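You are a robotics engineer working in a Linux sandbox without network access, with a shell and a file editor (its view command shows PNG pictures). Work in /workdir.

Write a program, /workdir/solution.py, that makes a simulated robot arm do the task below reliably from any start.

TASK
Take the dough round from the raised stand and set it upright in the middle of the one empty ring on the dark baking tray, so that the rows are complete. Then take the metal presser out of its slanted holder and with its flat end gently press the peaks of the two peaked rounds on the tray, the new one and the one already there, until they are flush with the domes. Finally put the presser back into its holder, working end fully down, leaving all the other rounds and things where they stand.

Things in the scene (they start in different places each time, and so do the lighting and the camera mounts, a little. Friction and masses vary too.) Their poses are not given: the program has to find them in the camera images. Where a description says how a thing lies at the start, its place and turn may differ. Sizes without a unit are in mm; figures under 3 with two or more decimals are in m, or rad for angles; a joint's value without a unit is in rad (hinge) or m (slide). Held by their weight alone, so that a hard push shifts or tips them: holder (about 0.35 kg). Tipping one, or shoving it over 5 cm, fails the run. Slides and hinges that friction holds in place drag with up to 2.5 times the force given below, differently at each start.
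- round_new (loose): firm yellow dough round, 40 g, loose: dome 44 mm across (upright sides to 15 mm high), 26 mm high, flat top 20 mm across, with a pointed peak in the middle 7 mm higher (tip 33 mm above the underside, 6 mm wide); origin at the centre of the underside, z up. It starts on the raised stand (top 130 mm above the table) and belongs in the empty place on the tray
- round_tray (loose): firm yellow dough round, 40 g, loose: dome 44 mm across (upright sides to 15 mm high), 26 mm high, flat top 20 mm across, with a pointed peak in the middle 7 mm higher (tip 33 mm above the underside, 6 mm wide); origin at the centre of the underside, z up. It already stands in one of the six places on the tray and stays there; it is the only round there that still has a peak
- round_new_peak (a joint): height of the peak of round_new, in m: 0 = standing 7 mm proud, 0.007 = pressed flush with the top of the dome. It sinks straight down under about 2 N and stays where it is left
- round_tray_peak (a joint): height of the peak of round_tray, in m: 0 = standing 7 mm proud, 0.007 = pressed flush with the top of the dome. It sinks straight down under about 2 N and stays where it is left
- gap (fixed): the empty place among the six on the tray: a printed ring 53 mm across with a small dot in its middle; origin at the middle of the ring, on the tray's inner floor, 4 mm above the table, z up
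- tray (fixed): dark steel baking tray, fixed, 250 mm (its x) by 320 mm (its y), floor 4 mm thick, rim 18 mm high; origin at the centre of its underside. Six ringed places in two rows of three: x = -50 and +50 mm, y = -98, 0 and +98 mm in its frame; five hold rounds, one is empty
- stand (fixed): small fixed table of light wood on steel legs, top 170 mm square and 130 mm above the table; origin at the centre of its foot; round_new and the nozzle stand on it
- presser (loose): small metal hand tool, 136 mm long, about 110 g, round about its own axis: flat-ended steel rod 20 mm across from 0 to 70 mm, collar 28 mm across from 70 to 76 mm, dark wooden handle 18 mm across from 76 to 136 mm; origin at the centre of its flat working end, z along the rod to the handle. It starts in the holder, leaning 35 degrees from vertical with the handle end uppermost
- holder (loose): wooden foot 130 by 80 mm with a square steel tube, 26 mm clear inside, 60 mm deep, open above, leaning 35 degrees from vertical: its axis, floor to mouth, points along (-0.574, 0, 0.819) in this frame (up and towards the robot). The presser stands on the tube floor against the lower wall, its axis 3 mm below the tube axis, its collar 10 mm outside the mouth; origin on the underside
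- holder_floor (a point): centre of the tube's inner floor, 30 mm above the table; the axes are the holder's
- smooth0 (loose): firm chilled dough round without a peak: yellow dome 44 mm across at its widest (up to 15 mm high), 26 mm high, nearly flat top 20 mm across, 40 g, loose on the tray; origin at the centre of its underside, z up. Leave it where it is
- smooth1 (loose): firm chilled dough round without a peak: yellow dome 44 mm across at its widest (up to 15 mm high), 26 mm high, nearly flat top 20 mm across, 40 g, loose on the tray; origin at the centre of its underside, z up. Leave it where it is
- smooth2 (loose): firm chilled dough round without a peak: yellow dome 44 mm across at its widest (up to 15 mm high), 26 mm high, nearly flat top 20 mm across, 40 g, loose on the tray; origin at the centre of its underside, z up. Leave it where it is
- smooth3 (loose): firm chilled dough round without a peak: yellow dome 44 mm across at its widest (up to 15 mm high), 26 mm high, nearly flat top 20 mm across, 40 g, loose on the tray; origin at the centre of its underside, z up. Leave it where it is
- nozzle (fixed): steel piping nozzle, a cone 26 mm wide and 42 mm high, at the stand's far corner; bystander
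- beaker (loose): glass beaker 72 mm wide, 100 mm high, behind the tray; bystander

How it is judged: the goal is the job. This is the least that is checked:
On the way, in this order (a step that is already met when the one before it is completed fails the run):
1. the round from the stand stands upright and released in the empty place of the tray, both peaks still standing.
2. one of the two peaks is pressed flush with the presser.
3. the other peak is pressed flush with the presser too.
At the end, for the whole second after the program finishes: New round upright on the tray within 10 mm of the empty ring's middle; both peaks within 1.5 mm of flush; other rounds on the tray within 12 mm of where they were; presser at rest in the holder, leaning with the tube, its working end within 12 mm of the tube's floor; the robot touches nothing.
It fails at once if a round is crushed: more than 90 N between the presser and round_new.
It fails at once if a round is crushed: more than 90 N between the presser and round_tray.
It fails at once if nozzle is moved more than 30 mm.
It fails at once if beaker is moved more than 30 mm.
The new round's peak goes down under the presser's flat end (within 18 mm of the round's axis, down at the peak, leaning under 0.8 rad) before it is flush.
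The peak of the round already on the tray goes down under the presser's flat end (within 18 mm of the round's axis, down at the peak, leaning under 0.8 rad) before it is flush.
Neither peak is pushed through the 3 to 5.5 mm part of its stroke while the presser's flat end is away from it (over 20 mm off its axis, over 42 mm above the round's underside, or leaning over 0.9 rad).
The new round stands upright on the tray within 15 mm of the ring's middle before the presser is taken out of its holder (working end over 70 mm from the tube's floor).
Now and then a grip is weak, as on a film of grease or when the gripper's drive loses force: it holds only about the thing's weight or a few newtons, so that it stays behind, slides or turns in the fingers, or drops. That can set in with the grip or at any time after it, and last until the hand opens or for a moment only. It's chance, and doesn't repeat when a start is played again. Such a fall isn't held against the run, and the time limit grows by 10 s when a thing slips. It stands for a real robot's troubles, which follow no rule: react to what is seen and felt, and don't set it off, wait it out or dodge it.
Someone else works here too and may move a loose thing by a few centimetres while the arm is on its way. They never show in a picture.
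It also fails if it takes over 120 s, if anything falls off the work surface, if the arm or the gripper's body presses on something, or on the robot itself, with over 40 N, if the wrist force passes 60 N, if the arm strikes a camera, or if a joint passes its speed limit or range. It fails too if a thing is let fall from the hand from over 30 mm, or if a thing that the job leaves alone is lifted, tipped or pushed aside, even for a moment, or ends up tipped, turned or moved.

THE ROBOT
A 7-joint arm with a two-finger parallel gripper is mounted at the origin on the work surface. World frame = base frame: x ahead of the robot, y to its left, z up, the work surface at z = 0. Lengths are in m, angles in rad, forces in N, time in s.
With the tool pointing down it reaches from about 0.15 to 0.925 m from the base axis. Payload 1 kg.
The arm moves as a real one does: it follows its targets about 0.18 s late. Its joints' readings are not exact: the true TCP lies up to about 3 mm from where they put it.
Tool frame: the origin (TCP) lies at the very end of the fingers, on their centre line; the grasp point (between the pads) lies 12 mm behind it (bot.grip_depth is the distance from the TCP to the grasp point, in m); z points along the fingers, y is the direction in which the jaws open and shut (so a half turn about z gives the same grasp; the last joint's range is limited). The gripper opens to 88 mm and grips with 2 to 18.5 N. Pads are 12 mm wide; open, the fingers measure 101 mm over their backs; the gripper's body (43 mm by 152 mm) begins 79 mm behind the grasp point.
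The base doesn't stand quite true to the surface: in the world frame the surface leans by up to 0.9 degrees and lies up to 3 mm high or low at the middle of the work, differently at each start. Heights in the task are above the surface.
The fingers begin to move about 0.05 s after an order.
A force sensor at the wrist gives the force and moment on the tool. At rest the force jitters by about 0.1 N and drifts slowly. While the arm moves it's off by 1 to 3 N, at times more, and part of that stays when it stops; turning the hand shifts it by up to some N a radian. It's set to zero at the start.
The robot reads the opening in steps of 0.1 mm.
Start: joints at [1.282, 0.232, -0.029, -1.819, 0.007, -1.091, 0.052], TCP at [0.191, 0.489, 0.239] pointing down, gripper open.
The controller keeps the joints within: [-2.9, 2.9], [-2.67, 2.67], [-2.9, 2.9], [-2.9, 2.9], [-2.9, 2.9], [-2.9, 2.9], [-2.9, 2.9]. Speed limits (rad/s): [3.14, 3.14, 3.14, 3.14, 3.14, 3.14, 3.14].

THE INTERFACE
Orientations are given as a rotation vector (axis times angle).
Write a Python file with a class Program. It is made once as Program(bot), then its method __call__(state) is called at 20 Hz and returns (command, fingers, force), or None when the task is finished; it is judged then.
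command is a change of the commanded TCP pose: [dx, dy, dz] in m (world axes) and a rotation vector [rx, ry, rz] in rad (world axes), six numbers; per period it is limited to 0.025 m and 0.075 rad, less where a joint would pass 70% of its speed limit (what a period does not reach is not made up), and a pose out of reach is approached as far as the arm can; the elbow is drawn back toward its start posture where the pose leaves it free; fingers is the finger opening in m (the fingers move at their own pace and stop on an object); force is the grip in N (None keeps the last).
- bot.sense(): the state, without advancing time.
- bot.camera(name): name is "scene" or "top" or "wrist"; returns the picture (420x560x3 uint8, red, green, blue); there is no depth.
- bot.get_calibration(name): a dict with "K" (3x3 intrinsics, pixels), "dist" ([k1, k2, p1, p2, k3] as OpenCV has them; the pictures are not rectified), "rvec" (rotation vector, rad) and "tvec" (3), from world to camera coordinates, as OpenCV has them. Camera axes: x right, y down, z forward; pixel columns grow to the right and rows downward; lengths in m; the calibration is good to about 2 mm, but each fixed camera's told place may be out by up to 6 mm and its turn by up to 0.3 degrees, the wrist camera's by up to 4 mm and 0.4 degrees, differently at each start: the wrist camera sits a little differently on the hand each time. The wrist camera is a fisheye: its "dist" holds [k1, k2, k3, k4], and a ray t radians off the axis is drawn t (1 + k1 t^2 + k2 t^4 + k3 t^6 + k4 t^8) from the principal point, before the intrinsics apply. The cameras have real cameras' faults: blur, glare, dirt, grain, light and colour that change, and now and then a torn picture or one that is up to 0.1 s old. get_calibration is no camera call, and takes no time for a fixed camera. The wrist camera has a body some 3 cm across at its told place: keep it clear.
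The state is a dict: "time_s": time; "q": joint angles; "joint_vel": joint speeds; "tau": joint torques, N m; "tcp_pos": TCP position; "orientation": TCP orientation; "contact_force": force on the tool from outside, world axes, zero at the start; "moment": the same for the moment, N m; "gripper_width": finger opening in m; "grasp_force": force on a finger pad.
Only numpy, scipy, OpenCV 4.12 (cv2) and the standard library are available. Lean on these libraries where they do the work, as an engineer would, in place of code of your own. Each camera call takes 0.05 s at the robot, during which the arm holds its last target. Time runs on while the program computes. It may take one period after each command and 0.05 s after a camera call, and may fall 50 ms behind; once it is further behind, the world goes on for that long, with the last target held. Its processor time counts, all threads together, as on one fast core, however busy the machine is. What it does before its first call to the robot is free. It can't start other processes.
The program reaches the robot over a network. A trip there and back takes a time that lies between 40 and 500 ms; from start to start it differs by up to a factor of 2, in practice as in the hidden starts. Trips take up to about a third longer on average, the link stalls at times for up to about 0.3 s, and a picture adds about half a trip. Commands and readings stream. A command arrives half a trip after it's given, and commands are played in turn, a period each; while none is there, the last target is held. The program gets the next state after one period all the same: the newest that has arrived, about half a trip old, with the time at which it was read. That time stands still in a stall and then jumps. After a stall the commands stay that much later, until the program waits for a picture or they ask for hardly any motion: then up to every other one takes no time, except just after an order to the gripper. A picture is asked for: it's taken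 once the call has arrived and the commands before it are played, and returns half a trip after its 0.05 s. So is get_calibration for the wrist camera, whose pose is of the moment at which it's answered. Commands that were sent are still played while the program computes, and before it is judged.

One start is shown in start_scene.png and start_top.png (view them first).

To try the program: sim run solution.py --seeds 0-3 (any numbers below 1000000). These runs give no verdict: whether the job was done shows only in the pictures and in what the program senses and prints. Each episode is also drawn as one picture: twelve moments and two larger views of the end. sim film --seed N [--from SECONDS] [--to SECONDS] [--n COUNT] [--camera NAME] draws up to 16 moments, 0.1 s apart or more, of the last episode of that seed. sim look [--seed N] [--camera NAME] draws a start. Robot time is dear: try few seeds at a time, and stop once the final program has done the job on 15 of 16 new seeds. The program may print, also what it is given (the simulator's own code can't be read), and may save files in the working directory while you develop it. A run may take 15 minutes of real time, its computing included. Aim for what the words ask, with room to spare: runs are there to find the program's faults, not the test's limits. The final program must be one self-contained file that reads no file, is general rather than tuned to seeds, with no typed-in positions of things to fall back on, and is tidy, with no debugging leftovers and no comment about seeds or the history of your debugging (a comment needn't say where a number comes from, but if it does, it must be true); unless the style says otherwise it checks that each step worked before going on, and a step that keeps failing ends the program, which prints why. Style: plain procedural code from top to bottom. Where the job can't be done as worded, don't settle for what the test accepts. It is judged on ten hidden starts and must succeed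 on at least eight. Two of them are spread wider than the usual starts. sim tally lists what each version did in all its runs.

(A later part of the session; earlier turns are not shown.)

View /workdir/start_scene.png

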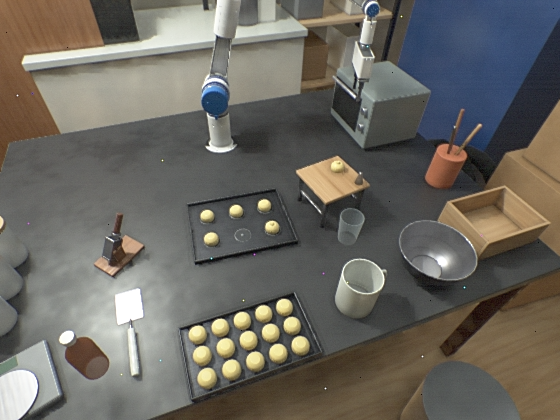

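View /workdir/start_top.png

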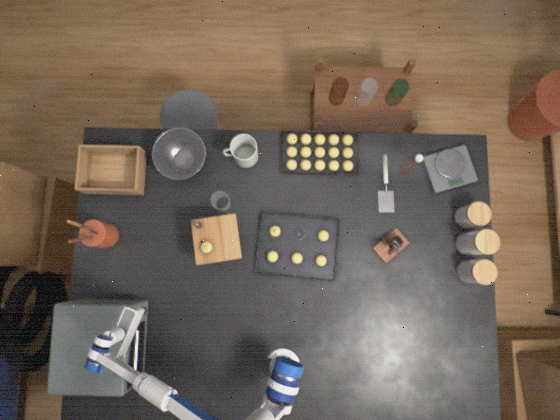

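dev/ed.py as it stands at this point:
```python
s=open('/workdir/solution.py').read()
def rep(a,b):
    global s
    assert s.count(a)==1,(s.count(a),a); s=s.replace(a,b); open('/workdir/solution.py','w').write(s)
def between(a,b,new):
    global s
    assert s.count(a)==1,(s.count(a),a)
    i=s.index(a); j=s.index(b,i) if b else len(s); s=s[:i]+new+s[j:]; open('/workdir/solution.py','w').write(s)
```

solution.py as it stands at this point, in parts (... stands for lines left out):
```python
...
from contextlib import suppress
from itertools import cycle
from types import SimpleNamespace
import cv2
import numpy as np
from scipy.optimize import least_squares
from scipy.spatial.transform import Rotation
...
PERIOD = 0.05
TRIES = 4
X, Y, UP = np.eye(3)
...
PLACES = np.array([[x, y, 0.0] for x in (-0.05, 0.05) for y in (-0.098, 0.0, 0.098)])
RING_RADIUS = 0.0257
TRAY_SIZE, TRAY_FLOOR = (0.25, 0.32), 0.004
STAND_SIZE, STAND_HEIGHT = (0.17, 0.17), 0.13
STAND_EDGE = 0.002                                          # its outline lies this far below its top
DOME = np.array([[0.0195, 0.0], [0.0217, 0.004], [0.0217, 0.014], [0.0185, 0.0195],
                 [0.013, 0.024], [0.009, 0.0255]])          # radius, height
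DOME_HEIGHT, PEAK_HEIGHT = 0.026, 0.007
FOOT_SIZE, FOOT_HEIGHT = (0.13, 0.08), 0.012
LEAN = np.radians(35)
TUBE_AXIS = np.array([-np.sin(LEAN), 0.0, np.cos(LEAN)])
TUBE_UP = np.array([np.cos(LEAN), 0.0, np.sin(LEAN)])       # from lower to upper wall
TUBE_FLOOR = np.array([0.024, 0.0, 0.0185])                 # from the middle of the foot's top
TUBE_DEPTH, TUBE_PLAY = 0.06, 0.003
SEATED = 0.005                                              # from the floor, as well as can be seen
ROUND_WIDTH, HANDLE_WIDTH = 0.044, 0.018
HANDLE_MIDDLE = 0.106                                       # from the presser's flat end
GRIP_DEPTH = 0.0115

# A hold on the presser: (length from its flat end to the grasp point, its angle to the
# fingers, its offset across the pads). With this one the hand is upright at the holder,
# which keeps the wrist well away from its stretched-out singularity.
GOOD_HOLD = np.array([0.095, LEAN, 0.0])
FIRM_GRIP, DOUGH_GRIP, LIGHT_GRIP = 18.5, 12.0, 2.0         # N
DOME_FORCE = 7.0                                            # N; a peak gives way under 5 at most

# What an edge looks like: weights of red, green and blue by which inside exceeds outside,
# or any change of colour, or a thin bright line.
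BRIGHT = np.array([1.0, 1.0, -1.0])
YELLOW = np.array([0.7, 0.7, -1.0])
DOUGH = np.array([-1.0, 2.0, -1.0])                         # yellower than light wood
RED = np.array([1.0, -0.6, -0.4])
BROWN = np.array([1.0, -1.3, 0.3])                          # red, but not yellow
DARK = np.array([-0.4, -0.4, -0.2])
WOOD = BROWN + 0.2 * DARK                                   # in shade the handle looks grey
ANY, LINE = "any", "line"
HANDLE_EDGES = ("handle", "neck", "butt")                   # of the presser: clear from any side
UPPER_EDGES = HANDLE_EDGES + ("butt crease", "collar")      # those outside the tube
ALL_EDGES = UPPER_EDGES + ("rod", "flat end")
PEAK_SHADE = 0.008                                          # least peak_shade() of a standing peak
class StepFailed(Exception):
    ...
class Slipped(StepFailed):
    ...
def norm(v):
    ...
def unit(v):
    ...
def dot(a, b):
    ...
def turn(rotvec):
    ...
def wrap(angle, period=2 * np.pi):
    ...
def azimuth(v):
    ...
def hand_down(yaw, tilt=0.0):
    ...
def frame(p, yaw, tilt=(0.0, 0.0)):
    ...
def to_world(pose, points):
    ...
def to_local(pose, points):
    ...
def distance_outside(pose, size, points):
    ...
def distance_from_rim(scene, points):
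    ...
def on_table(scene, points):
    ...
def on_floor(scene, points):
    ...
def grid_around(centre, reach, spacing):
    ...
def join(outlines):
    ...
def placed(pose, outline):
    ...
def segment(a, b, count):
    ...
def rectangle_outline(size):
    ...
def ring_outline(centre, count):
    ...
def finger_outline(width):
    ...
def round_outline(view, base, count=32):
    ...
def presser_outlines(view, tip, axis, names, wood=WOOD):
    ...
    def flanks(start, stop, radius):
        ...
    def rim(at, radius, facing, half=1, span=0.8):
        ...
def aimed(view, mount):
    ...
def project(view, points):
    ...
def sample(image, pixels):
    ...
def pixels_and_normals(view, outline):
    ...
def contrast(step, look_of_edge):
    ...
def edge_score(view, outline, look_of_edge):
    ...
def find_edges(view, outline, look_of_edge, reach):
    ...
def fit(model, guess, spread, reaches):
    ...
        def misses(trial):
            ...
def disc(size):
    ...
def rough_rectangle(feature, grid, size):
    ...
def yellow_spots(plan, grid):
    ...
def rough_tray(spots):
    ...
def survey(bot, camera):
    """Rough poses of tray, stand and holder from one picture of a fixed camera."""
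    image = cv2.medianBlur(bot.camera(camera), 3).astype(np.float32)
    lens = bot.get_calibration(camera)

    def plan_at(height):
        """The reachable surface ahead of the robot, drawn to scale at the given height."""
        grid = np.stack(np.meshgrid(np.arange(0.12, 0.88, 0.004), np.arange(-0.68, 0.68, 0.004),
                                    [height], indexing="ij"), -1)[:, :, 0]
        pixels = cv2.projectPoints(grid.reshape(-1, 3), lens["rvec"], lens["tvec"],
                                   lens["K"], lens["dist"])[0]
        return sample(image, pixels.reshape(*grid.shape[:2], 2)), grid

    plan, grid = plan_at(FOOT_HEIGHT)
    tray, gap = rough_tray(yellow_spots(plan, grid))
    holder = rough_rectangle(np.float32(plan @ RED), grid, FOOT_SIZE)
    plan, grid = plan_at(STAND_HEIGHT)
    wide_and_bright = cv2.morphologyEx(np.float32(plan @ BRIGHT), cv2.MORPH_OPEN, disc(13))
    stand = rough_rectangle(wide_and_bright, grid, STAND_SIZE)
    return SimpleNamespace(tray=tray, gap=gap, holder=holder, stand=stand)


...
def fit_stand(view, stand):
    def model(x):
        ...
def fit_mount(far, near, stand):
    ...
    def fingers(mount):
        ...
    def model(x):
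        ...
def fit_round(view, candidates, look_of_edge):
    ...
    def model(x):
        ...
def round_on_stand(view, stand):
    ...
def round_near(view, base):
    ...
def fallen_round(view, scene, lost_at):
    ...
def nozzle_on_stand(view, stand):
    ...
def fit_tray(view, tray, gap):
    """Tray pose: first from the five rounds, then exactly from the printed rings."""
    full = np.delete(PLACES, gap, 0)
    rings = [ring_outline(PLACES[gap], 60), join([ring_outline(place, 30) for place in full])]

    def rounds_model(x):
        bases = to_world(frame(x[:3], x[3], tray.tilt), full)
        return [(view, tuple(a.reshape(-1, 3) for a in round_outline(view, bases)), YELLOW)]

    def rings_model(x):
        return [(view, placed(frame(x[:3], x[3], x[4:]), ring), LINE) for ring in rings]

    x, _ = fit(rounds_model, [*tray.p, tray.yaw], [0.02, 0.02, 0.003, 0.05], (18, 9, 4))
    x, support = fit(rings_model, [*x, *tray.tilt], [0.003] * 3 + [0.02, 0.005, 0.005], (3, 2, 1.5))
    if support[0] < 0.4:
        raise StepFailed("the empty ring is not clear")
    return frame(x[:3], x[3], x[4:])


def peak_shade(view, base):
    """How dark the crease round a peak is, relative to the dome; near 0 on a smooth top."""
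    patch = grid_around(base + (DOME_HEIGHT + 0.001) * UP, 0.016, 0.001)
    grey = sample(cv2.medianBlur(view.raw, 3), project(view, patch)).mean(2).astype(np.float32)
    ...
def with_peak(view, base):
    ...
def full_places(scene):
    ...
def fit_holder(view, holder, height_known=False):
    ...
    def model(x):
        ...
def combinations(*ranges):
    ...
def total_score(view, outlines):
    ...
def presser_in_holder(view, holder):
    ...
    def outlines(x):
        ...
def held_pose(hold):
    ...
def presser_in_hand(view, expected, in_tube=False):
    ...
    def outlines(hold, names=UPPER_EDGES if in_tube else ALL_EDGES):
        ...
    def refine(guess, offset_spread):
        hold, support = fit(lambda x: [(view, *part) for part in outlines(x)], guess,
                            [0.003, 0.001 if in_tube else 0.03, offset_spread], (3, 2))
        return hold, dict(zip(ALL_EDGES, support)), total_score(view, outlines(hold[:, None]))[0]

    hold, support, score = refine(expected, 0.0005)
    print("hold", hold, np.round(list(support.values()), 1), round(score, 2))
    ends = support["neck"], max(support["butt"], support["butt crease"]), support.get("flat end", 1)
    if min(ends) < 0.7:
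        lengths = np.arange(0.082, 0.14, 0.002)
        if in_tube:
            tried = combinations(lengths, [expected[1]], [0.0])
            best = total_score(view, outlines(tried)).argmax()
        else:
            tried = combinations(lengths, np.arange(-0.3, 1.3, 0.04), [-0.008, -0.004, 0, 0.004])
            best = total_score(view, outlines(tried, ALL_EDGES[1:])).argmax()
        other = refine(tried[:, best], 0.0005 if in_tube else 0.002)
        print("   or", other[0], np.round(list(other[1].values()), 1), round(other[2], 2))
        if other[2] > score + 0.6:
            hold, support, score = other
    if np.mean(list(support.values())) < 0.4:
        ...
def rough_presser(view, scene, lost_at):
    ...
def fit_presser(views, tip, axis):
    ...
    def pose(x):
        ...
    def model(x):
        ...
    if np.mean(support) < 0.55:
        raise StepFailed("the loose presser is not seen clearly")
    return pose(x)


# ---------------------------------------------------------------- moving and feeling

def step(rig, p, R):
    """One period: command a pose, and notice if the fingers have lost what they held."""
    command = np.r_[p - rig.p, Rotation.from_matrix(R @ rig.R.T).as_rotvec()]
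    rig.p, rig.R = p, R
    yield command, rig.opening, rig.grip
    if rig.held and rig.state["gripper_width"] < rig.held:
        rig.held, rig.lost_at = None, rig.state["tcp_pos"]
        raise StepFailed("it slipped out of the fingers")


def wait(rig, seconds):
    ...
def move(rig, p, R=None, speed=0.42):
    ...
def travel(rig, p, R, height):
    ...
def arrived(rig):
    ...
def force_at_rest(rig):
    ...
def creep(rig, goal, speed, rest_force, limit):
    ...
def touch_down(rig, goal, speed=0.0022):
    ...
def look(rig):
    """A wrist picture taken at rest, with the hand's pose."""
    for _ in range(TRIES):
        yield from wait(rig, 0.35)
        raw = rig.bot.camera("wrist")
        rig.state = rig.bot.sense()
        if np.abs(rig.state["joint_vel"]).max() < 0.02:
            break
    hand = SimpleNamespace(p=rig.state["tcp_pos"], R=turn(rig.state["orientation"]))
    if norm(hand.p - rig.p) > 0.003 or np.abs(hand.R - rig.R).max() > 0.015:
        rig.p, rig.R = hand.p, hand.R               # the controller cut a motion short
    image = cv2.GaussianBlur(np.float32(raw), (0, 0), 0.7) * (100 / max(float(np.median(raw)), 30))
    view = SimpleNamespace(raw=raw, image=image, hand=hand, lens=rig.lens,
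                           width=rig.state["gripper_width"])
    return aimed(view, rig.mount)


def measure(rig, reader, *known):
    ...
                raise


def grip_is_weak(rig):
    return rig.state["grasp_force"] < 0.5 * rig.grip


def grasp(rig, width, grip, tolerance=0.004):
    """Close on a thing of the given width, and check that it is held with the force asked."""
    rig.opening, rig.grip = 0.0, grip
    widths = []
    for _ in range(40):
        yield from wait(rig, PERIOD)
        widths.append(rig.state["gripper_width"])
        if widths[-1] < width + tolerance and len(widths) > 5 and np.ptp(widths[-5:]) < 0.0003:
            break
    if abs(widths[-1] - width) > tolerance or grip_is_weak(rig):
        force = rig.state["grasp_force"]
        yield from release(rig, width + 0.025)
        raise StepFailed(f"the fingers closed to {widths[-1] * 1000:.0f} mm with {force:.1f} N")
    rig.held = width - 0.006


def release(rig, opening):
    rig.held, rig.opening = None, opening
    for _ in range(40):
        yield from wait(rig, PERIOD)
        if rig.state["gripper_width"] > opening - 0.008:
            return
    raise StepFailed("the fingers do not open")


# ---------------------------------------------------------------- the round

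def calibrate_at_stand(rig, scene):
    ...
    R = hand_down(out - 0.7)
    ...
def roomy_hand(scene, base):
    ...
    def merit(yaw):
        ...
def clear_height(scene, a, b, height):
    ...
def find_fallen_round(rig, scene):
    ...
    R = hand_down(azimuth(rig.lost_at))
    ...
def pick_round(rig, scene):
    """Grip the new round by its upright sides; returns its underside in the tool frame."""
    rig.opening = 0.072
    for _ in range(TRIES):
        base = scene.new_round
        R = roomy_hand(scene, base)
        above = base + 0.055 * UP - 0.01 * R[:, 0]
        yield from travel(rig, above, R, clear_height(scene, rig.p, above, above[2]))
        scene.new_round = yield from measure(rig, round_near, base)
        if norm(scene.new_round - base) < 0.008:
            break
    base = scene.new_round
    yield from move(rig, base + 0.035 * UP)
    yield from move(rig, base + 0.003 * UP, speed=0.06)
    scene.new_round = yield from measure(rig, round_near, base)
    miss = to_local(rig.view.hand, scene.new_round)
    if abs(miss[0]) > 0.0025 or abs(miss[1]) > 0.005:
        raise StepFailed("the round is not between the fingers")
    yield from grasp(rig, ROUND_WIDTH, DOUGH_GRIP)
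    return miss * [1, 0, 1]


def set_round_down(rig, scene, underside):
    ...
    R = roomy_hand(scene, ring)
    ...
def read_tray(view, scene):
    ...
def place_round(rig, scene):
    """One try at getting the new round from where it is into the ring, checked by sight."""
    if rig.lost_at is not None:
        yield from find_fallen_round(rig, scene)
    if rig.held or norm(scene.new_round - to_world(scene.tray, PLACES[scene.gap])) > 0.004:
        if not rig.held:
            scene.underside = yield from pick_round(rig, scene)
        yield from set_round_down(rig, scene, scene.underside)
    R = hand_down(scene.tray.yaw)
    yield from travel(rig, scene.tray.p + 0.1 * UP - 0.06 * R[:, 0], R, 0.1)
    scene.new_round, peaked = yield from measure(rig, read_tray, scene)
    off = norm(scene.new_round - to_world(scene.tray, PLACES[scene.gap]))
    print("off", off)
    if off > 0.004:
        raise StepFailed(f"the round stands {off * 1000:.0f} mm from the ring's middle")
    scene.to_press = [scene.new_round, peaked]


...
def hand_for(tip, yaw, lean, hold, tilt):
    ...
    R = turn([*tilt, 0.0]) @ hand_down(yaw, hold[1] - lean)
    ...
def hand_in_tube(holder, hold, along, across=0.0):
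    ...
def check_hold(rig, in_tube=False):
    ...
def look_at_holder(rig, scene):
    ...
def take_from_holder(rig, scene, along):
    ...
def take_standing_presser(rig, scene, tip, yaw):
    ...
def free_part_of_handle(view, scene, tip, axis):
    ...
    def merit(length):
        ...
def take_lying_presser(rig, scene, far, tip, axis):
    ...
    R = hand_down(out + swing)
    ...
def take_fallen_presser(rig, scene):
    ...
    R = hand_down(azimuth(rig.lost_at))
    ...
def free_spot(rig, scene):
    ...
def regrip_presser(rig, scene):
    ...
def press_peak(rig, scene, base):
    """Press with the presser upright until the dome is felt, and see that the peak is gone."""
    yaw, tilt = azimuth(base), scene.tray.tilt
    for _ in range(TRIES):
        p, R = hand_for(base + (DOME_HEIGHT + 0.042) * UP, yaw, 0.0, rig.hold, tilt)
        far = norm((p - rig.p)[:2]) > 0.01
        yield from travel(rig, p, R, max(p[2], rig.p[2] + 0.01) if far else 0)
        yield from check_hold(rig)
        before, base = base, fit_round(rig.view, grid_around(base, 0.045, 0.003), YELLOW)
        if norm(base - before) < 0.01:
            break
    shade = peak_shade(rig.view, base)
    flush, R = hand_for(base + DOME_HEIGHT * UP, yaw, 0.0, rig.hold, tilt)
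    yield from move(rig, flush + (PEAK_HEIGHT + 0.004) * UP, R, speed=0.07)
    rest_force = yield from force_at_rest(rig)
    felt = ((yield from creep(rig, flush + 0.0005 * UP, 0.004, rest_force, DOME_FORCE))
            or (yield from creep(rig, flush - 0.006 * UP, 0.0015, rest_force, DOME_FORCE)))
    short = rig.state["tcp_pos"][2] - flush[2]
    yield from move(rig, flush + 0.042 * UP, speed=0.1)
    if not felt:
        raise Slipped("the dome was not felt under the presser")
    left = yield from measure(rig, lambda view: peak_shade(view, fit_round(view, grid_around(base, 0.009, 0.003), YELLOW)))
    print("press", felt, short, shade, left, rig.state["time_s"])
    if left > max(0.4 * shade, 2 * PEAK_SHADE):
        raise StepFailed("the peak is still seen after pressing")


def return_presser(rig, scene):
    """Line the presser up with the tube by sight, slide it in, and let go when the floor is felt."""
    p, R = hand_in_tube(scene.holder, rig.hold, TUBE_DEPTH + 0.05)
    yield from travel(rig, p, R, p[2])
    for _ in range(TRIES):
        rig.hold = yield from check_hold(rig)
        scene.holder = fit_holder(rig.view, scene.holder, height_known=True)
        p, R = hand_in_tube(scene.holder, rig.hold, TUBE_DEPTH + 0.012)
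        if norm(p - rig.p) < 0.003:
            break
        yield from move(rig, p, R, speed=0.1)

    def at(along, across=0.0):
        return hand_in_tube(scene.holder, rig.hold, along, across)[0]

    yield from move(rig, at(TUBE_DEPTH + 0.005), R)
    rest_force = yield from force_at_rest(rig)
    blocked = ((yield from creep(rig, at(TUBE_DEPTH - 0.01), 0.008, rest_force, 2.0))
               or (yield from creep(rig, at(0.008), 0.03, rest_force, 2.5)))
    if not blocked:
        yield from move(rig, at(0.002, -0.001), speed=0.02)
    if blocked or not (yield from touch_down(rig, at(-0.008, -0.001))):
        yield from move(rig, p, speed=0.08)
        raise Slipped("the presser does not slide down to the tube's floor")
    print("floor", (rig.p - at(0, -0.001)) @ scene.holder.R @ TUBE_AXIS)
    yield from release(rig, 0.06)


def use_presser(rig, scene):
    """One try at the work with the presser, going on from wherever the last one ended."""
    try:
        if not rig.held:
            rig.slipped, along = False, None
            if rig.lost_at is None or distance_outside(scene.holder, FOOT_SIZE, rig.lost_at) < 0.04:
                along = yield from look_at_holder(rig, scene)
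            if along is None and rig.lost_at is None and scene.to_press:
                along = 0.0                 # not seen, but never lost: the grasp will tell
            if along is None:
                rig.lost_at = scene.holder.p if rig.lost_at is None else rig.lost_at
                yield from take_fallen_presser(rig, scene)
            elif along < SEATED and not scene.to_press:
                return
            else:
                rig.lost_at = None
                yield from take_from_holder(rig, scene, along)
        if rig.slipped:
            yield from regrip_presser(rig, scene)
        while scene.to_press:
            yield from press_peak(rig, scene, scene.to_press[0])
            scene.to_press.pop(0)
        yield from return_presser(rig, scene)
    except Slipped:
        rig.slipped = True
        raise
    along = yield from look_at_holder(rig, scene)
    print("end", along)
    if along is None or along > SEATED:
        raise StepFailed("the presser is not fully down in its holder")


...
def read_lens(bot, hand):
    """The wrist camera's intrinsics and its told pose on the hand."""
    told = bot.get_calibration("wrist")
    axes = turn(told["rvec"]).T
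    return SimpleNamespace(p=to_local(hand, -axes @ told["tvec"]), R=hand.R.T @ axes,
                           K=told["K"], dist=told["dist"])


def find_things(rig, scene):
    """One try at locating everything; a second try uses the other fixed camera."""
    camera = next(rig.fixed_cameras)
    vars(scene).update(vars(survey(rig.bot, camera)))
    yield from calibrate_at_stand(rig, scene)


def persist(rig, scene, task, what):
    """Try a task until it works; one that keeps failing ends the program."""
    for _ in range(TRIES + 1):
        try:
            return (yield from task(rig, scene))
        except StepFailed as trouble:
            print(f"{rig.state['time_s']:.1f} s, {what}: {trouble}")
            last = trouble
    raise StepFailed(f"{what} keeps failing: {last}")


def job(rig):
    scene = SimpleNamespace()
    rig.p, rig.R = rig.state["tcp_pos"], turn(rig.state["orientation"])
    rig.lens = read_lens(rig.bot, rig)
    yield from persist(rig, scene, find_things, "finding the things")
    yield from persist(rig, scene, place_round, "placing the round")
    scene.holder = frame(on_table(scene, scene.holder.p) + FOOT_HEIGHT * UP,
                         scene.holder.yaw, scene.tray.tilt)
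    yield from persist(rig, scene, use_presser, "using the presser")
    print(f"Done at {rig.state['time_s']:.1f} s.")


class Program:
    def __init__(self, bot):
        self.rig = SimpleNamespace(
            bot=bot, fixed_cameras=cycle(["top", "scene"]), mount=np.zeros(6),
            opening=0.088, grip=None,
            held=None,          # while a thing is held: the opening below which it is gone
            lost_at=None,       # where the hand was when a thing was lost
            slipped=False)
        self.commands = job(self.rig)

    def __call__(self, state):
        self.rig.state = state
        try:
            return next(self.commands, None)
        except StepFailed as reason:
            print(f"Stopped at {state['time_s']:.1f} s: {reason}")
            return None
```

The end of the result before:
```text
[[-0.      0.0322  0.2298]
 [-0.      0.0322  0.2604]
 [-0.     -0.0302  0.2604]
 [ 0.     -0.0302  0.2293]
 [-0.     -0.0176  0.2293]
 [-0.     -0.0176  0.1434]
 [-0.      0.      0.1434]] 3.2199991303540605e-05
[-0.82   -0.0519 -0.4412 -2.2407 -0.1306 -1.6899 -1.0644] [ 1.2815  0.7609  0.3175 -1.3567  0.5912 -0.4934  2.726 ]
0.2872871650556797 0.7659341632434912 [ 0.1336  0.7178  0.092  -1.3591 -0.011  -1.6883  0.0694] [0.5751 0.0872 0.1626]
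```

```bash
cd /workdir; python3 - <<'E'
import sys,re; sys.path.insert(0,'dev')
import ed
from ed import *
ed.s=re.sub(r'\n *print\("(in holder|hold|   or|rough presser|fit presser|touch|shades|off|stood|press|floor|end)",.*','',ed.s)
between("def grasp(","def release(",'''def grasp(rig, width, grip, tolerance=0.004):
    """Close on a thing of the given width; if the grip is weak, open and close again."""
    for _ in range(TRIES):
        rig.opening, rig.grip = 0.0, grip
        widths = []
        for _ in range(40):
            yield from wait(rig, PERIOD)
            widths.append(rig.state["gripper_width"])
            if widths[-1] < width + tolerance and len(widths) > 5 and np.ptp(widths[-5:]) < 0.0003:
                break
        right_width, force = abs(widths[-1] - width) < tolerance, rig.state["grasp_force"]
        if right_width and not grip_is_weak(rig):
            rig.held = width - 0.006
            return
        report(rig, f"the fingers closed to {widths[-1] * 1000:.0f} mm with {force:.1f} N")
        yield from release(rig, width + 0.02)
        if not right_width:
            break
    raise StepFailed("no good grip")


''')
rep("def step(rig, p, R):",'''def report(rig, news):
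    print(f"{rig.state['time_s']:5.1f} s: {news}")


def step(rig, p, R):''')
rep('''print(f"{rig.state['time_s']:.1f} s, {what}: {trouble}")''','''report(rig, f"{what}: {trouble}")''')
rep('''    print(f"Done at {rig.state['time_s']:.1f} s.")\n''','''    report(rig, "done")\n''')
rep('''print(f"Stopped at {state['time_s']:.1f} s: {reason}")''','''report(self.rig, f"stopped, {reason}")''')
rep('''        if other[2] > score + 0.6:
            hold, support, score = other
''','''        if other[2] > score + 0.6 and sum(other[1].values()) > sum(support.values()):
            hold, support, score = other
''')
rep('''    x, _ = fit(rounds_model, [*tray.p, tray.yaw], [0.02, 0.02, 0.003, 0.05], (18, 9, 4))
    x, support = fit(rings_model, [*x, *tray.tilt], [0.003] * 3 + [0.02, 0.005, 0.005], (3, 2, 1.5))
    if support[0] < 0.4:
        raise StepFailed("the empty ring is not clear")
    return frame(x[:3], x[3], x[4:])
''','''    rough, (rounds_support,) = fit(rounds_model, [*tray.p, tray.yaw],
                                   [0.02, 0.02, 0.001, 0.05], (18, 9, 4))
    x, rings_support = fit(rings_model, [*rough, *tray.tilt],
                           [0.003, 0.003, 0.003, 0.02, 0.005, 0.005], (3, 2, 1.5))
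    if max(rings_support) > 0.45:
        return frame(x[:3], x[3], x[4:])
    if rounds_support > 0.4:                        # glare hides the rings
        return frame(rough[:3], rough[3], tray.tilt)
    raise StepFailed("neither the rings nor the rounds on the tray are clear")
''')
rep('''        scene.new_round = yield from measure(rig, round_near, base)
        if norm(''','''        rig.lost_at = base                          # until it is in the fingers
        scene.new_round = yield from measure(rig, round_near, base)
        if norm(''')
rep('''DOUGH_GRIP)
    return miss''','''DOUGH_GRIP)
    rig.lost_at = None
    return miss''')
rep("PLACES[scene.gap])) > 0.004:","PLACES[scene.gap])) > CENTRED:")
rep('''    yield from travel(rig, scene.tray.p + 0.1 * UP - 0.06 * R[:, 0], R, 0.1)
''','''    yield from travel(rig, to_world(scene.tray, np.array(next(rig.tray_viewpoints))), R, 0.1)
''')
rep('''    if off > 0.004:
        raise StepFailed(f"the round stands {off * 1000:.0f} mm from the ring's middle")
''','''    report(rig, f"the round stands upright, {off * 1000:.1f} mm from the ring's middle")
    if off > CENTRED:
        raise StepFailed("the round is too far from the ring's middle")
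''')
rep("FOOT_SIZE, FOOT_HEIGHT =","CENTRED = 0.005                                             # from the ring's middle\nFOOT_SIZE, FOOT_HEIGHT =")
rep('''            opening=0.088, grip=None,''','''            tray_viewpoints=cycle([(-0.06, 0, 0.1), (-0.07, -0.06, 0.1), (-0.02, 0.04, 0.12)]),
            opening=0.088, grip=None,''')
between("def find_things","def persist",'''def find_things(rig, scene):
    """One try at locating everything. The next one starts over with the other fixed camera."""
    if norm(rig.p - rig.home.p) > 0.01:
        yield from travel(rig, rig.home.p, rig.home.R, rig.home.p[2])
    scene.tray, scene.gap, scene.holder, scene.stand = survey(rig.bot, next(rig.fixed_cameras))
    yield from calibrate_at_stand(rig, scene)


''')
rep("    return SimpleNamespace(tray=tray, gap=gap, holder=holder, stand=stand)","    return tray, gap, holder, stand")
rep('''    rig.p, rig.R = rig.state["tcp_pos"], turn(rig.state["orientation"])
    rig.lens = read_lens(rig.bot, rig)''','''    rig.home = hand_pose(rig.state)
    rig.p, rig.R = rig.home.p, rig.home.R           # the pose commanded
    rig.lens = read_lens(rig.bot, rig.home)''')
rep('''    hand = SimpleNamespace(p=rig.state["tcp_pos"], R=turn(rig.state["orientation"]))
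''','''    hand = hand_pose(rig.state)
''')
rep("def report(rig",'''def hand_pose(state):
    return SimpleNamespace(p=state["tcp_pos"], R=turn(state["orientation"]))


def report(rig''')
between('''    short = rig.state''',"def return_presser",'''    yield from move(rig, flush + HOVER * UP, speed=0.1)
    if not felt:
        raise Slipped("the dome was not felt under the presser")
    rig.view = yield from look(rig)
    base = fit_round(rig.view, grid_around(base, 0.009, 0.003), YELLOW)
    left = peak_shade(rig.view, base)
    report(rig, f"pressed down to the dome; the peak's shade went from {shade:.3f} to {left:.3f}")
    if left > max(0.4 * shade, 2 * PEAK_SHADE):
        raise StepFailed("the peak is still seen after pressing")


''')
rep("(DOME_HEIGHT + 0.042) * UP","(DOME_HEIGHT + HOVER) * UP")
rep("DOME_FORCE = 7.0 ","HOVER = 0.042                                               # flat end above the domes, for pictures\nDOME_FORCE = 7.0 ")
rep('''        raise StepFailed("the presser is not fully down in its holder")
''','''        raise StepFailed("the presser is not fully down in its holder")
    report(rig, f"the presser is back, seen {along * 1000:.1f} mm from the tube's floor")
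''')
E
cat solution.py | sed -n 1,75p; awk 'length>100{print FILENAME": "FNR": "length}' solution.py; wc -l solution.py; sed -n '/^def calibrate_at_stand/,$p' solution.py
```

```text
"""Complete the rows on the baking tray, press both peaks flush, put the presser back.

A fixed camera gives rough places. Everything that has to be exact is measured with the
wrist camera, by fitting the outlines of known shapes to the edges in its pictures, and
contacts are found by feel. Functions that move the arm are generators which yield one
command per period; job(), at the bottom, calls them in order.
"""
from contextlib import suppress
from itertools import cycle
from types import SimpleNamespace

import cv2
import numpy as np
from scipy.optimize import least_squares
from scipy.spatial.transform import Rotation

cv2.setNumThreads(1)

PERIOD = 0.05
TRIES = 4
X, Y, UP = np.eye(3)

# Shapes, in m.
PLACES = np.array([[x, y, 0.0] for x in (-0.05, 0.05) for y in (-0.098, 0.0, 0.098)])
RING_RADIUS = 0.0257
TRAY_SIZE, TRAY_FLOOR = (0.25, 0.32), 0.004
STAND_SIZE, STAND_HEIGHT = (0.17, 0.17), 0.13
STAND_EDGE = 0.002                                          # its outline lies this far below its top
DOME = np.array([[0.0195, 0.0], [0.0217, 0.004], [0.0217, 0.014], [0.0185, 0.0195],
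                 [0.013, 0.024], [0.009, 0.0255]])          # radius, height
DOME_HEIGHT, PEAK_HEIGHT = 0.026, 0.007
CENTRED = 0.005                                             # from the ring's middle
FOOT_SIZE, FOOT_HEIGHT = (0.13, 0.08), 0.012
LEAN = np.radians(35)
TUBE_AXIS = np.array([-np.sin(LEAN), 0.0, np.cos(LEAN)])
TUBE_UP = np.array([np.cos(LEAN), 0.0, np.sin(LEAN)])       # from lower to upper wall
TUBE_FLOOR = np.array([0.024, 0.0, 0.0185])                 # from the middle of the foot's top
TUBE_DEPTH, TUBE_PLAY = 0.06, 0.003
SEATED = 0.005                                              # from the floor, as well as can be seen
ROUND_WIDTH, HANDLE_WIDTH = 0.044, 0.018
HANDLE_MIDDLE = 0.106                                       # from the presser's flat end
GRIP_DEPTH = 0.0115

# A hold on the presser: (length from its flat end to the grasp point, its angle to the
# fingers, its offset across the pads). With this one the hand is upright at the holder,
# which keeps the wrist well away from its stretched-out singularity.
GOOD_HOLD = np.array([0.095, LEAN, 0.0])
FIRM_GRIP, DOUGH_GRIP, LIGHT_GRIP = 18.5, 12.0, 2.0         # N
HOVER = 0.042                                               # flat end above the domes, for pictures
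DOME_FORCE = 7.0                                            # N; a peak gives way under 5 at most

# What an edge looks like: weights of red, green and blue by which inside exceeds outside,
# or any change of colour, or a thin bright line.
BRIGHT = np.array([1.0, 1.0, -1.0])
YELLOW = np.array([0.7, 0.7, -1.0])
DOUGH = np.array([-1.0, 2.0, -1.0])                         # yellower than light wood
RED = np.array([1.0, -0.6, -0.4])
BROWN = np.array([1.0, -1.3, 0.3])                          # red, but not yellow
DARK = np.array([-0.4, -0.4, -0.2])
WOOD = BROWN + 0.2 * DARK                                   # in shade the handle looks grey
ANY, LINE = "any", "line"
HANDLE_EDGES = ("handle", "neck", "butt")                   # of the presser: clear from any side
UPPER_EDGES = HANDLE_EDGES + ("butt crease", "collar")      # those outside the tube
ALL_EDGES = UPPER_EDGES + ("rod", "flat end")
PEAK_SHADE = 0.008                                          # least peak_shade() of a standing peak


class StepFailed(Exception):
    """A step did not have the result it should have."""


class Slipped(StepFailed):
    """The presser is still in the fingers, but it has moved or the grip is weak."""


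solution.py: 28: 101
solution.py: 199: 101
solution.py: 545: 101
solution.py: 629: 106
solution.py: 813: 103
solution.py: 995: 108
solution.py: 1112: 101
1229 solution.py
def calibrate_at_stand(rig, scene):
    """Measure the stand, the wrist camera's mount, the nozzle and the new round."""
    out = azimuth(scene.stand.p)
    rig.opening = 0.06
    yield from travel(rig, scene.stand.p + 0.10 * UP, hand_down(out + 0.6), 0.23)
    stand = yield from measure(rig, fit_stand, scene.stand)
    far = rig.view
    R = hand_down(out - 0.7)
    yield from move(rig, stand.p + 0.035 * R[:, 0] + 0.06 * UP, R)
    rig.mount, stand = yield from measure(rig, lambda near: fit_mount(far, near, stand))
    far = aimed(far, rig.mount)
    scene.stand, scene.nozzle = stand, nozzle_on_stand(far, stand)
    scene.new_round = round_on_stand(far, stand)
    above_table = to_local(stand, scene.tray.p)[2] + STAND_HEIGHT
    scene.tray = frame(scene.tray.p + (TRAY_FLOOR - above_table) * UP, scene.tray.yaw, stand.tilt)


def roomy_hand(scene, base):
    """The upright hand, turned as little as gives it room round a round standing at base."""
    fingers = np.array([[0, 0.038, 0], [0, -0.038, 0]])
    body = np.array([[x, y, 0] for x in (-0.022, 0.022) for y in (-0.076, 0.076)] + [[0.1, -0.015, 0]])

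    def merit(yaw):
        R = hand_down(yaw)
        tips = base + fingers @ R.T
        if base[2] > STAND_HEIGHT / 2:
            room = norm(tips - scene.nozzle).min() - 0.025
        else:
            room = min(distance_outside(scene.stand, STAND_SIZE, base + body @ R.T).min() - 0.01,
                       norm(tips[:, None] - full_places(scene)).min() - 0.03,
                       distance_from_rim(scene, tips).min() - 0.008)
        return min(room, 0.015) - 0.002 * abs(yaw - azimuth(base))

    return hand_down(max(azimuth(base) + np.arange(-1.5, 1.51, 0.1), key=merit))


def clear_height(scene, a, b, height):
    """A height for going from a to b: the given one, or above the nozzle if the stand is near."""
    way = a + np.linspace(0, 1, 20)[:, None] * (b - a)
    near_stand = distance_outside(scene.stand, STAND_SIZE, way).min() < 0.055
    return max(height, scene.stand.p[2] + 0.055) if near_stand else height


def find_fallen_round(rig, scene):
    rig.opening = 0.088
    R = hand_down(azimuth(rig.lost_at))
    yield from travel(rig, np.r_[rig.lost_at[:2], 0.22] - 0.05 * R[:, 0], R, 0.22)
    scene.new_round = yield from measure(rig, fallen_round, scene, rig.lost_at)
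    rig.lost_at = None


def pick_round(rig, scene):
    """Grip the new round by its upright sides; returns its underside in the tool frame."""
    rig.opening = 0.072
    for _ in range(TRIES):
        base = scene.new_round
        R = roomy_hand(scene, base)
        above = base + 0.055 * UP - 0.01 * R[:, 0]
        yield from travel(rig, above, R, clear_height(scene, rig.p, above, above[2]))
        rig.lost_at = base                          # until it is in the fingers
        scene.new_round = yield from measure(rig, round_near, base)
        if norm(scene.new_round - base) < 0.008:
            break
    base = scene.new_round
    yield from move(rig, base + 0.035 * UP)
    yield from move(rig, base + 0.003 * UP, speed=0.06)
    scene.new_round = yield from measure(rig, round_near, base)
    miss = to_local(rig.view.hand, scene.new_round)
    if abs(miss[0]) > 0.0025 or abs(miss[1]) > 0.005:
        raise StepFailed("the round is not between the fingers")
    yield from grasp(rig, ROUND_WIDTH, DOUGH_GRIP)
    rig.lost_at = None
    return miss * [1, 0, 1]


def set_round_down(rig, scene, underside):
    """Carry the round to the empty ring and lower it until the tray is felt."""
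    ring = to_world(scene.tray, PLACES[scene.gap])
    R = roomy_hand(scene, ring)
    above = ring + 0.085 * UP - 0.03 * R[:, 0]
    yield from travel(rig, above, R, clear_height(scene, rig.p, above, above[2]))
    scene.tray = yield from measure(rig, fit_tray, scene.tray, scene.gap)
    slid = underside + np.arange(0, 0.013, 0.001)[:, None] * UP
    outlines = round_outline(rig.view, to_world(rig.view.hand, slid))
    lowest = slid[edge_score(rig.view, outlines, YELLOW).argmax()]
    ring = to_world(scene.tray, PLACES[scene.gap])
    yield from move(rig, ring - R @ lowest + 0.03 * UP)
    yield from move(rig, ring - R @ lowest + 0.003 * UP, speed=0.08)
    felt = yield from touch_down(rig, ring - R @ underside - 0.008 * UP)
    yield from release(rig, 0.064)
    scene.new_round = ring
    if not felt:
        raise StepFailed("the tray was not felt under the round")


def read_tray(view, scene):
    """The new round, and the round on the tray whose top shows a peak most clearly."""
    new = round_near(view, scene.new_round)
    others = [fit_round(view, grid_around(p, 0.03, 0.003), YELLOW) for p in full_places(scene)]
    shades = np.array([peak_shade(view, base) for base in others])
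    second, first = np.sort(shades)[-2:]
    if first < max(PEAK_SHADE, 2 * second):
        raise StepFailed("cannot tell which round on the tray has a peak")
    return with_peak(view, new), others[shades.argmax()]


def place_round(rig, scene):
    """One try at getting the new round from where it is into the ring, checked by sight."""
    if rig.lost_at is not None:
        yield from find_fallen_round(rig, scene)
    if rig.held or norm(scene.new_round - to_world(scene.tray, PLACES[scene.gap])) > CENTRED:
        if not rig.held:
            scene.underside = yield from pick_round(rig, scene)
        yield from set_round_down(rig, scene, scene.underside)
    R = hand_down(scene.tray.yaw)
    yield from travel(rig, to_world(scene.tray, np.array(next(rig.tray_viewpoints))), R, 0.1)
    scene.new_round, peaked = yield from measure(rig, read_tray, scene)
    off = norm(scene.new_round - to_world(scene.tray, PLACES[scene.gap]))
    report(rig, f"the round stands upright, {off * 1000:.1f} mm from the ring's middle")
    if off > CENTRED:
        raise StepFailed("the round is too far from the ring's middle")
    scene.to_press = [scene.new_round, peaked]


# ---------------------------------------------------------------- the presser

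def hand_for(tip, yaw, lean, hold, tilt):
    """Tool pose that puts the held presser's flat end at tip, its handle leaning back from yaw."""
    R = turn([*tilt, 0.0]) @ hand_down(yaw, hold[1] - lean)
    return tip - R @ held_pose(hold)[0], R


def hand_in_tube(holder, hold, along, across=0.0):
    """Tool pose for the presser on the tube's axis, along from the floor, raised by across."""
    tip = to_world(holder, TUBE_FLOOR + along * TUBE_AXIS + across * TUBE_UP)
    return hand_for(tip, holder.yaw, LEAN, hold, holder.tilt)


def check_hold(rig, in_tube=False):
    """The hold as a new picture shows it; Slipped if it has changed or the grip is weak."""
    seen = yield from measure(rig, presser_in_hand, rig.hold, in_tube)
    moved = norm(held_pose(seen)[0] - held_pose(rig.hold)[0]) > 0.005 or abs(seen[2]) > 0.004
    if moved or grip_is_weak(rig):
        rig.hold = seen
        raise Slipped("the presser has moved in the fingers" if moved else "the grip is weak")
    return seen


def look_at_holder(rig, scene):
    """Measure the holder from above its handle; how far up the tube the presser is, if it is in."""
    rig.opening = 0.085
    for _ in range(TRIES):
        before = scene.holder
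        p, R = hand_in_tube(before, GOOD_HOLD, 0.0, -TUBE_PLAY)
        yield from travel(rig, p + 0.075 * UP, R, 0.165)
        scene.holder = yield from measure(rig, fit_holder, before)
        if norm(scene.holder.p - before.p) < 0.02:
            break
    return presser_in_holder(rig.view, scene.holder)


def take_from_holder(rig, scene, along):
    """Grip the handle with the hand upright, and draw the presser out along the tube."""
    for _ in range(TRIES):
        before = scene.holder
        yield from move(rig, *hand_in_tube(before, GOOD_HOLD, along, -TUBE_PLAY), speed=0.12)
        scene.holder = yield from measure(rig, fit_holder, before)
        if norm(scene.holder.p - before.p) < 0.004:
            break
    yield from move(rig, *hand_in_tube(scene.holder, GOOD_HOLD, along, -TUBE_PLAY))
    yield from grasp(rig, HANDLE_WIDTH, FIRM_GRIP)
    rig.hold = GOOD_HOLD
    yield from move(rig, *hand_in_tube(scene.holder, GOOD_HOLD, along + 0.003))
    yield from move(rig, *hand_in_tube(scene.holder, GOOD_HOLD, 0.03), speed=0.06)
    try:
        yield from check_hold(rig, in_tube=True)
    except StepFailed as trouble:
        yield from move(rig, rig.p - max(0.028 + GOOD_HOLD[0] - rig.hold[0], 0)
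                        * (scene.holder.R @ TUBE_AXIS), speed=0.06)
        yield from release(rig, 0.06)
        raise StepFailed(str(trouble))
    yield from move(rig, *hand_in_tube(scene.holder, GOOD_HOLD, TUBE_DEPTH + 0.018), speed=0.08)


def take_standing_presser(rig, scene, tip, yaw):
    """With the open hand near the upright presser: measure it, take a good hold, lift it."""
    tip, _ = yield from measure(rig, lambda view: fit_presser([view], tip, scene.tray.R[:, 2]))
    yield from move(rig, *hand_for(tip, yaw, 0.0, GOOD_HOLD, scene.tray.tilt), speed=0.1)
    yield from grasp(rig, HANDLE_WIDTH, FIRM_GRIP)
    rig.hold, rig.lost_at, rig.slipped = GOOD_HOLD, None, False
    yield from move(rig, rig.p + 0.06 * UP)
    rig.hold = yield from check_hold(rig)


def free_part_of_handle(view, scene, tip, axis):
    """Where along the lying presser the fingers have most room, beside rounds, rim and holder."""
    grid = on_table(scene, grid_around(tip + HANDLE_MIDDLE * axis, 0.12, 0.004)) + 0.016 * UP
    rounds = np.r_[yellow_spots(sample(view.image, project(view, grid)), grid), [UP]]
    side = unit(np.cross(axis, UP))

    def merit(length):
        tips = tip + length * axis + np.array([[0.02], [-0.02]]) * side
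        room = min(norm(tips[:, None] - rounds).min() - 0.028, distance_from_rim(scene, tips).min() - 0.008,
                   distance_outside(scene.holder, FOOT_SIZE, tips).min() - 0.008)
        return min(room, 0.005) - 0.02 * abs(length - HANDLE_MIDDLE)

    return max(np.arange(0.092, 0.125, 0.004), key=merit)


def take_lying_presser(rig, scene, far, tip, axis):
    """Raise the handle in a light grip: the presser pivots between the pads while its flat
    end stays on the ground. The hold that this gives is only good for standing it up."""
    handle = tip + HANDLE_MIDDLE * axis
    out = azimuth(handle)
    swing = np.clip(wrap(azimuth(-axis) - out), -2.7, 2.7)         # the last joint's range
    yield from move(rig, np.r_[handle[:2], 0.2], hand_down(out + swing / 2))
    R = hand_down(out + swing)
    yield from move(rig, handle + 0.09 * UP - 0.03 * R[:, 0], R)
    tip, axis = yield from measure(rig, lambda near: fit_presser([far, near], tip, axis))
    length = free_part_of_handle(rig.view, scene, tip, axis)
    swing = np.clip(swing + wrap(azimuth(-axis) - out - swing), -2.7, 2.7)
    handle = tip + length * axis
    lowest = np.r_[handle[:2], max(handle[2] - 0.014, on_floor(scene, handle)[2] + 0.003)]
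    rig.opening = 0.032
    yield from move(rig, lowest + 0.06 * UP, hand_down(out + swing))
    yield from move(rig, lowest + 0.026 * UP)
    rest_force = yield from force_at_rest(rig)
    blocked = yield from creep(rig, lowest, 0.008, rest_force, 3.0)
    if blocked or norm((yield from force_at_rest(rig)) - rest_force) > 3.0:
        raise StepFailed("the fingers meet something beside the fallen presser")
    yield from grasp(rig, HANDLE_WIDTH, LIGHT_GRIP, 0.007)
    back, start, lean = -rig.R[:, 0], rig.p, np.arccos(axis[2])
    for share in (1 - np.cos(np.linspace(0, np.pi, 40))) / 2:
        now = lean + share * (LEAN - lean)
        arc = (np.sin(now) - np.sin(lean)) * back + (np.cos(now) - np.cos(lean)) * UP
        yield from step(rig, start + length * arc, rig.R)
    rig.grip = FIRM_GRIP
    yield from wait(rig, 0.3)
    rig.hold, rig.lost_at, rig.slipped = np.array([length, LEAN, 0.0]), None, True
    yield from move(rig, np.r_[rig.p[:2], 0.18])
    yield from move(rig, rig.p, hand_down(out))


def take_fallen_presser(rig, scene):
    rig.opening = 0.06
    R = hand_down(azimuth(rig.lost_at))
    yield from travel(rig, np.r_[rig.lost_at[:2], 0.22] - 0.06 * R[:, 0], R, 0.22)
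    tip, axis = yield from measure(
        rig, lambda view: fit_presser([view], *rough_presser(view, scene, rig.lost_at)))
    rig.lost_at = tip + HANDLE_MIDDLE * axis
    if axis[2] > 0.9:
        p, R = hand_for(tip, azimuth(tip), 0.0, GOOD_HOLD, scene.tray.tilt)
        yield from travel(rig, p - 0.06 * R[:, 2], R, 0.2)
        yield from take_standing_presser(rig, scene, tip, azimuth(tip))
    else:
        yield from take_lying_presser(rig, scene, rig.view, tip, axis)


def free_spot(rig, scene):
    """The nearest spot on the table, between the robot and the things, with room round it."""
    spots = on_table(scene, grid_around(np.zeros(3), 0.6, 0.02).reshape(-1, 3))
    room = np.min([distance_outside(scene.tray, TRAY_SIZE, spots),
                   distance_outside(scene.holder, FOOT_SIZE, spots) - 0.03,
                   distance_outside(scene.stand, STAND_SIZE, spots) - 0.15], 0)
    usable = ((room > 0.06) & (spots[:, 0] > 0.15) & (norm(spots) > 0.28)
              & (norm(spots) < min(norm(scene.tray.p), norm(scene.holder.p))))
    return spots[usable][norm(spots[usable] - rig.p).argmin()]


def regrip_presser(rig, scene):
    """Stand the presser on the table, let go, and take a fresh, good hold."""
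    spot = free_spot(rig, scene)
    yaw, tilt = azimuth(spot), scene.tray.tilt
    p, R = hand_for(spot + 0.04 * UP, yaw, 0.0, rig.hold, tilt)
    yield from travel(rig, p, R, max(rig.p[2] + 0.02, p[2] + 0.03))
    for _ in range(TRIES):
        before = rig.hold
        rig.hold = yield from measure(rig, presser_in_hand, before)
        if abs(rig.hold[1] - before[1]) < 0.06:
            break
        yield from move(rig, *hand_for(spot + 0.04 * UP, yaw, 0.0, rig.hold, tilt))
    p, R = hand_for(spot, yaw, 0.0, rig.hold, tilt)
    yield from move(rig, p + 0.004 * UP, R, speed=0.08)
    if not (yield from touch_down(rig, p - 0.015 * UP, 0.004)):
        raise Slipped("the table was not felt under the presser")
    tip = rig.lost_at = to_world(rig, held_pose(rig.hold)[0])
    yield from release(rig, 0.05)
    yield from take_standing_presser(rig, scene, tip, yaw)


def press_peak(rig, scene, base):
    """Press with the presser upright until the dome is felt, and see that the peak is gone."""
    yaw, tilt = azimuth(base), scene.tray.tilt
    for _ in range(TRIES):
        p, R = hand_for(base + (DOME_HEIGHT + HOVER) * UP, yaw, 0.0, rig.hold, tilt)
        far = norm((p - rig.p)[:2]) > 0.01
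        yield from travel(rig, p, R, max(p[2], rig.p[2] + 0.01) if far else 0)
        yield from check_hold(rig)
        before, base = base, fit_round(rig.view, grid_around(base, 0.045, 0.003), YELLOW)
        if norm(base - before) < 0.01:
            break
    shade = peak_shade(rig.view, base)
    flush, R = hand_for(base + DOME_HEIGHT * UP, yaw, 0.0, rig.hold, tilt)
    yield from move(rig, flush + (PEAK_HEIGHT + 0.004) * UP, R, speed=0.07)
    rest_force = yield from force_at_rest(rig)
    felt = ((yield from creep(rig, flush + 0.0005 * UP, 0.004, rest_force, DOME_FORCE))
            or (yield from creep(rig, flush - 0.006 * UP, 0.0015, rest_force, DOME_FORCE)))
    yield from move(rig, flush + HOVER * UP, speed=0.1)
    if not felt:
        raise Slipped("the dome was not felt under the presser")
    rig.view = yield from look(rig)
    base = fit_round(rig.view, grid_around(base, 0.009, 0.003), YELLOW)
    left = peak_shade(rig.view, base)
    report(rig, f"pressed down to the dome; the peak's shade went from {shade:.3f} to {left:.3f}")
    if left > max(0.4 * shade, 2 * PEAK_SHADE):
        raise StepFailed("the peak is still seen after pressing")


def return_presser(rig, scene):
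    """Line the presser up with the tube by sight, slide it in, and let go when the floor is felt."""
    p, R = hand_in_tube(scene.holder, rig.hold, TUBE_DEPTH + 0.05)
    yield from travel(rig, p, R, p[2])
    for _ in range(TRIES):
        rig.hold = yield from check_hold(rig)
        scene.holder = fit_holder(rig.view, scene.holder, height_known=True)
        p, R = hand_in_tube(scene.holder, rig.hold, TUBE_DEPTH + 0.012)
        if norm(p - rig.p) < 0.003:
            break
        yield from move(rig, p, R, speed=0.1)

    def at(along, across=0.0):
        return hand_in_tube(scene.holder, rig.hold, along, across)[0]

    yield from move(rig, at(TUBE_DEPTH + 0.005), R)
    rest_force = yield from force_at_rest(rig)
    blocked = ((yield from creep(rig, at(TUBE_DEPTH - 0.01), 0.008, rest_force, 2.0))
               or (yield from creep(rig, at(0.008), 0.03, rest_force, 2.5)))
    if not blocked:
        yield from move(rig, at(0.002, -0.001), speed=0.02)
    if blocked or not (yield from touch_down(rig, at(-0.008, -0.001))):
        yield from move(rig, p, speed=0.08)
        raise Slipped("the presser does not slide down to the tube's floor")
    yield from release(rig, 0.06)


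def use_presser(rig, scene):
    """One try at the work with the presser, going on from wherever the last one ended."""
    try:
        if not rig.held:
            rig.slipped, along = False, None
            if rig.lost_at is None or distance_outside(scene.holder, FOOT_SIZE, rig.lost_at) < 0.04:
                along = yield from look_at_holder(rig, scene)
            if along is None and rig.lost_at is None and scene.to_press:
                along = 0.0                 # not seen, but never lost: the grasp will tell
            if along is None:
                rig.lost_at = scene.holder.p if rig.lost_at is None else rig.lost_at
                yield from take_fallen_presser(rig, scene)
            elif along < SEATED and not scene.to_press:
                return
            else:
                rig.lost_at = None
                yield from take_from_holder(rig, scene, along)
        if rig.slipped:
            yield from regrip_presser(rig, scene)
        while scene.to_press:
            yield from press_peak(rig, scene, scene.to_press[0])
            scene.to_press.pop(0)
        yield from return_presser(rig, scene)
    except Slipped:
        rig.slipped = True
        raise
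    along = yield from look_at_holder(rig, scene)
    if along is None or along > SEATED:
        raise StepFailed("the presser is not fully down in its holder")
    report(rig, f"the presser is back, seen {along * 1000:.1f} mm from the tube's floor")


# ---------------------------------------------------------------- the job

def read_lens(bot, hand):
    """The wrist camera's intrinsics and its told pose on the hand."""
    told = bot.get_calibration("wrist")
    axes = turn(told["rvec"]).T
    return SimpleNamespace(p=to_local(hand, -axes @ told["tvec"]), R=hand.R.T @ axes,
                           K=told["K"], dist=told["dist"])


def find_things(rig, scene):
    """One try at locating everything. The next one starts over with the other fixed camera."""
    if norm(rig.p - rig.home.p) > 0.01:
        yield from travel(rig, rig.home.p, rig.home.R, rig.home.p[2])
    scene.tray, scene.gap, scene.holder, scene.stand = survey(rig.bot, next(rig.fixed_cameras))
    yield from calibrate_at_stand(rig, scene)


def persist(rig, scene, task, what):
    """Try a task until it works; one that keeps failing ends the program."""
    for _ in range(TRIES + 1):
        try:
            return (yield from task(rig, scene))
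        except StepFailed as trouble:
            report(rig, f"{what}: {trouble}")
            last = trouble
    raise StepFailed(f"{what} keeps failing: {last}")


def job(rig):
    scene = SimpleNamespace()
    rig.home = hand_pose(rig.state)
    rig.p, rig.R = rig.home.p, rig.home.R           # the pose commanded
    rig.lens = read_lens(rig.bot, rig.home)
    yield from persist(rig, scene, find_things, "finding the things")
    yield from persist(rig, scene, place_round, "placing the round")
    scene.holder = frame(on_table(scene, scene.holder.p) + FOOT_HEIGHT * UP,
                         scene.holder.yaw, scene.tray.tilt)
    yield from persist(rig, scene, use_presser, "using the presser")
    report(rig, "done")


class Program:
    def __init__(self, bot):
        self.rig = SimpleNamespace(
            bot=bot, fixed_cameras=cycle(["top", "scene"]), mount=np.zeros(6),
            tray_viewpoints=cycle([(-0.06, 0, 0.1), (-0.07, -0.06, 0.1), (-0.02, 0.04, 0.12)]),
            opening=0.088, grip=None,
            held=None,          # while a thing is held: the opening below which it is gone
            lost_at=None,       # where the hand was when a thing was lost
            slipped=False)
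        self.commands = job(self.rig)

    def __call__(self, state):
        self.rig.state = state
        try:
            return next(self.commands, None)
        except StepFailed as reason:
            report(self.rig, f"stopped, {reason}")
            return None
```

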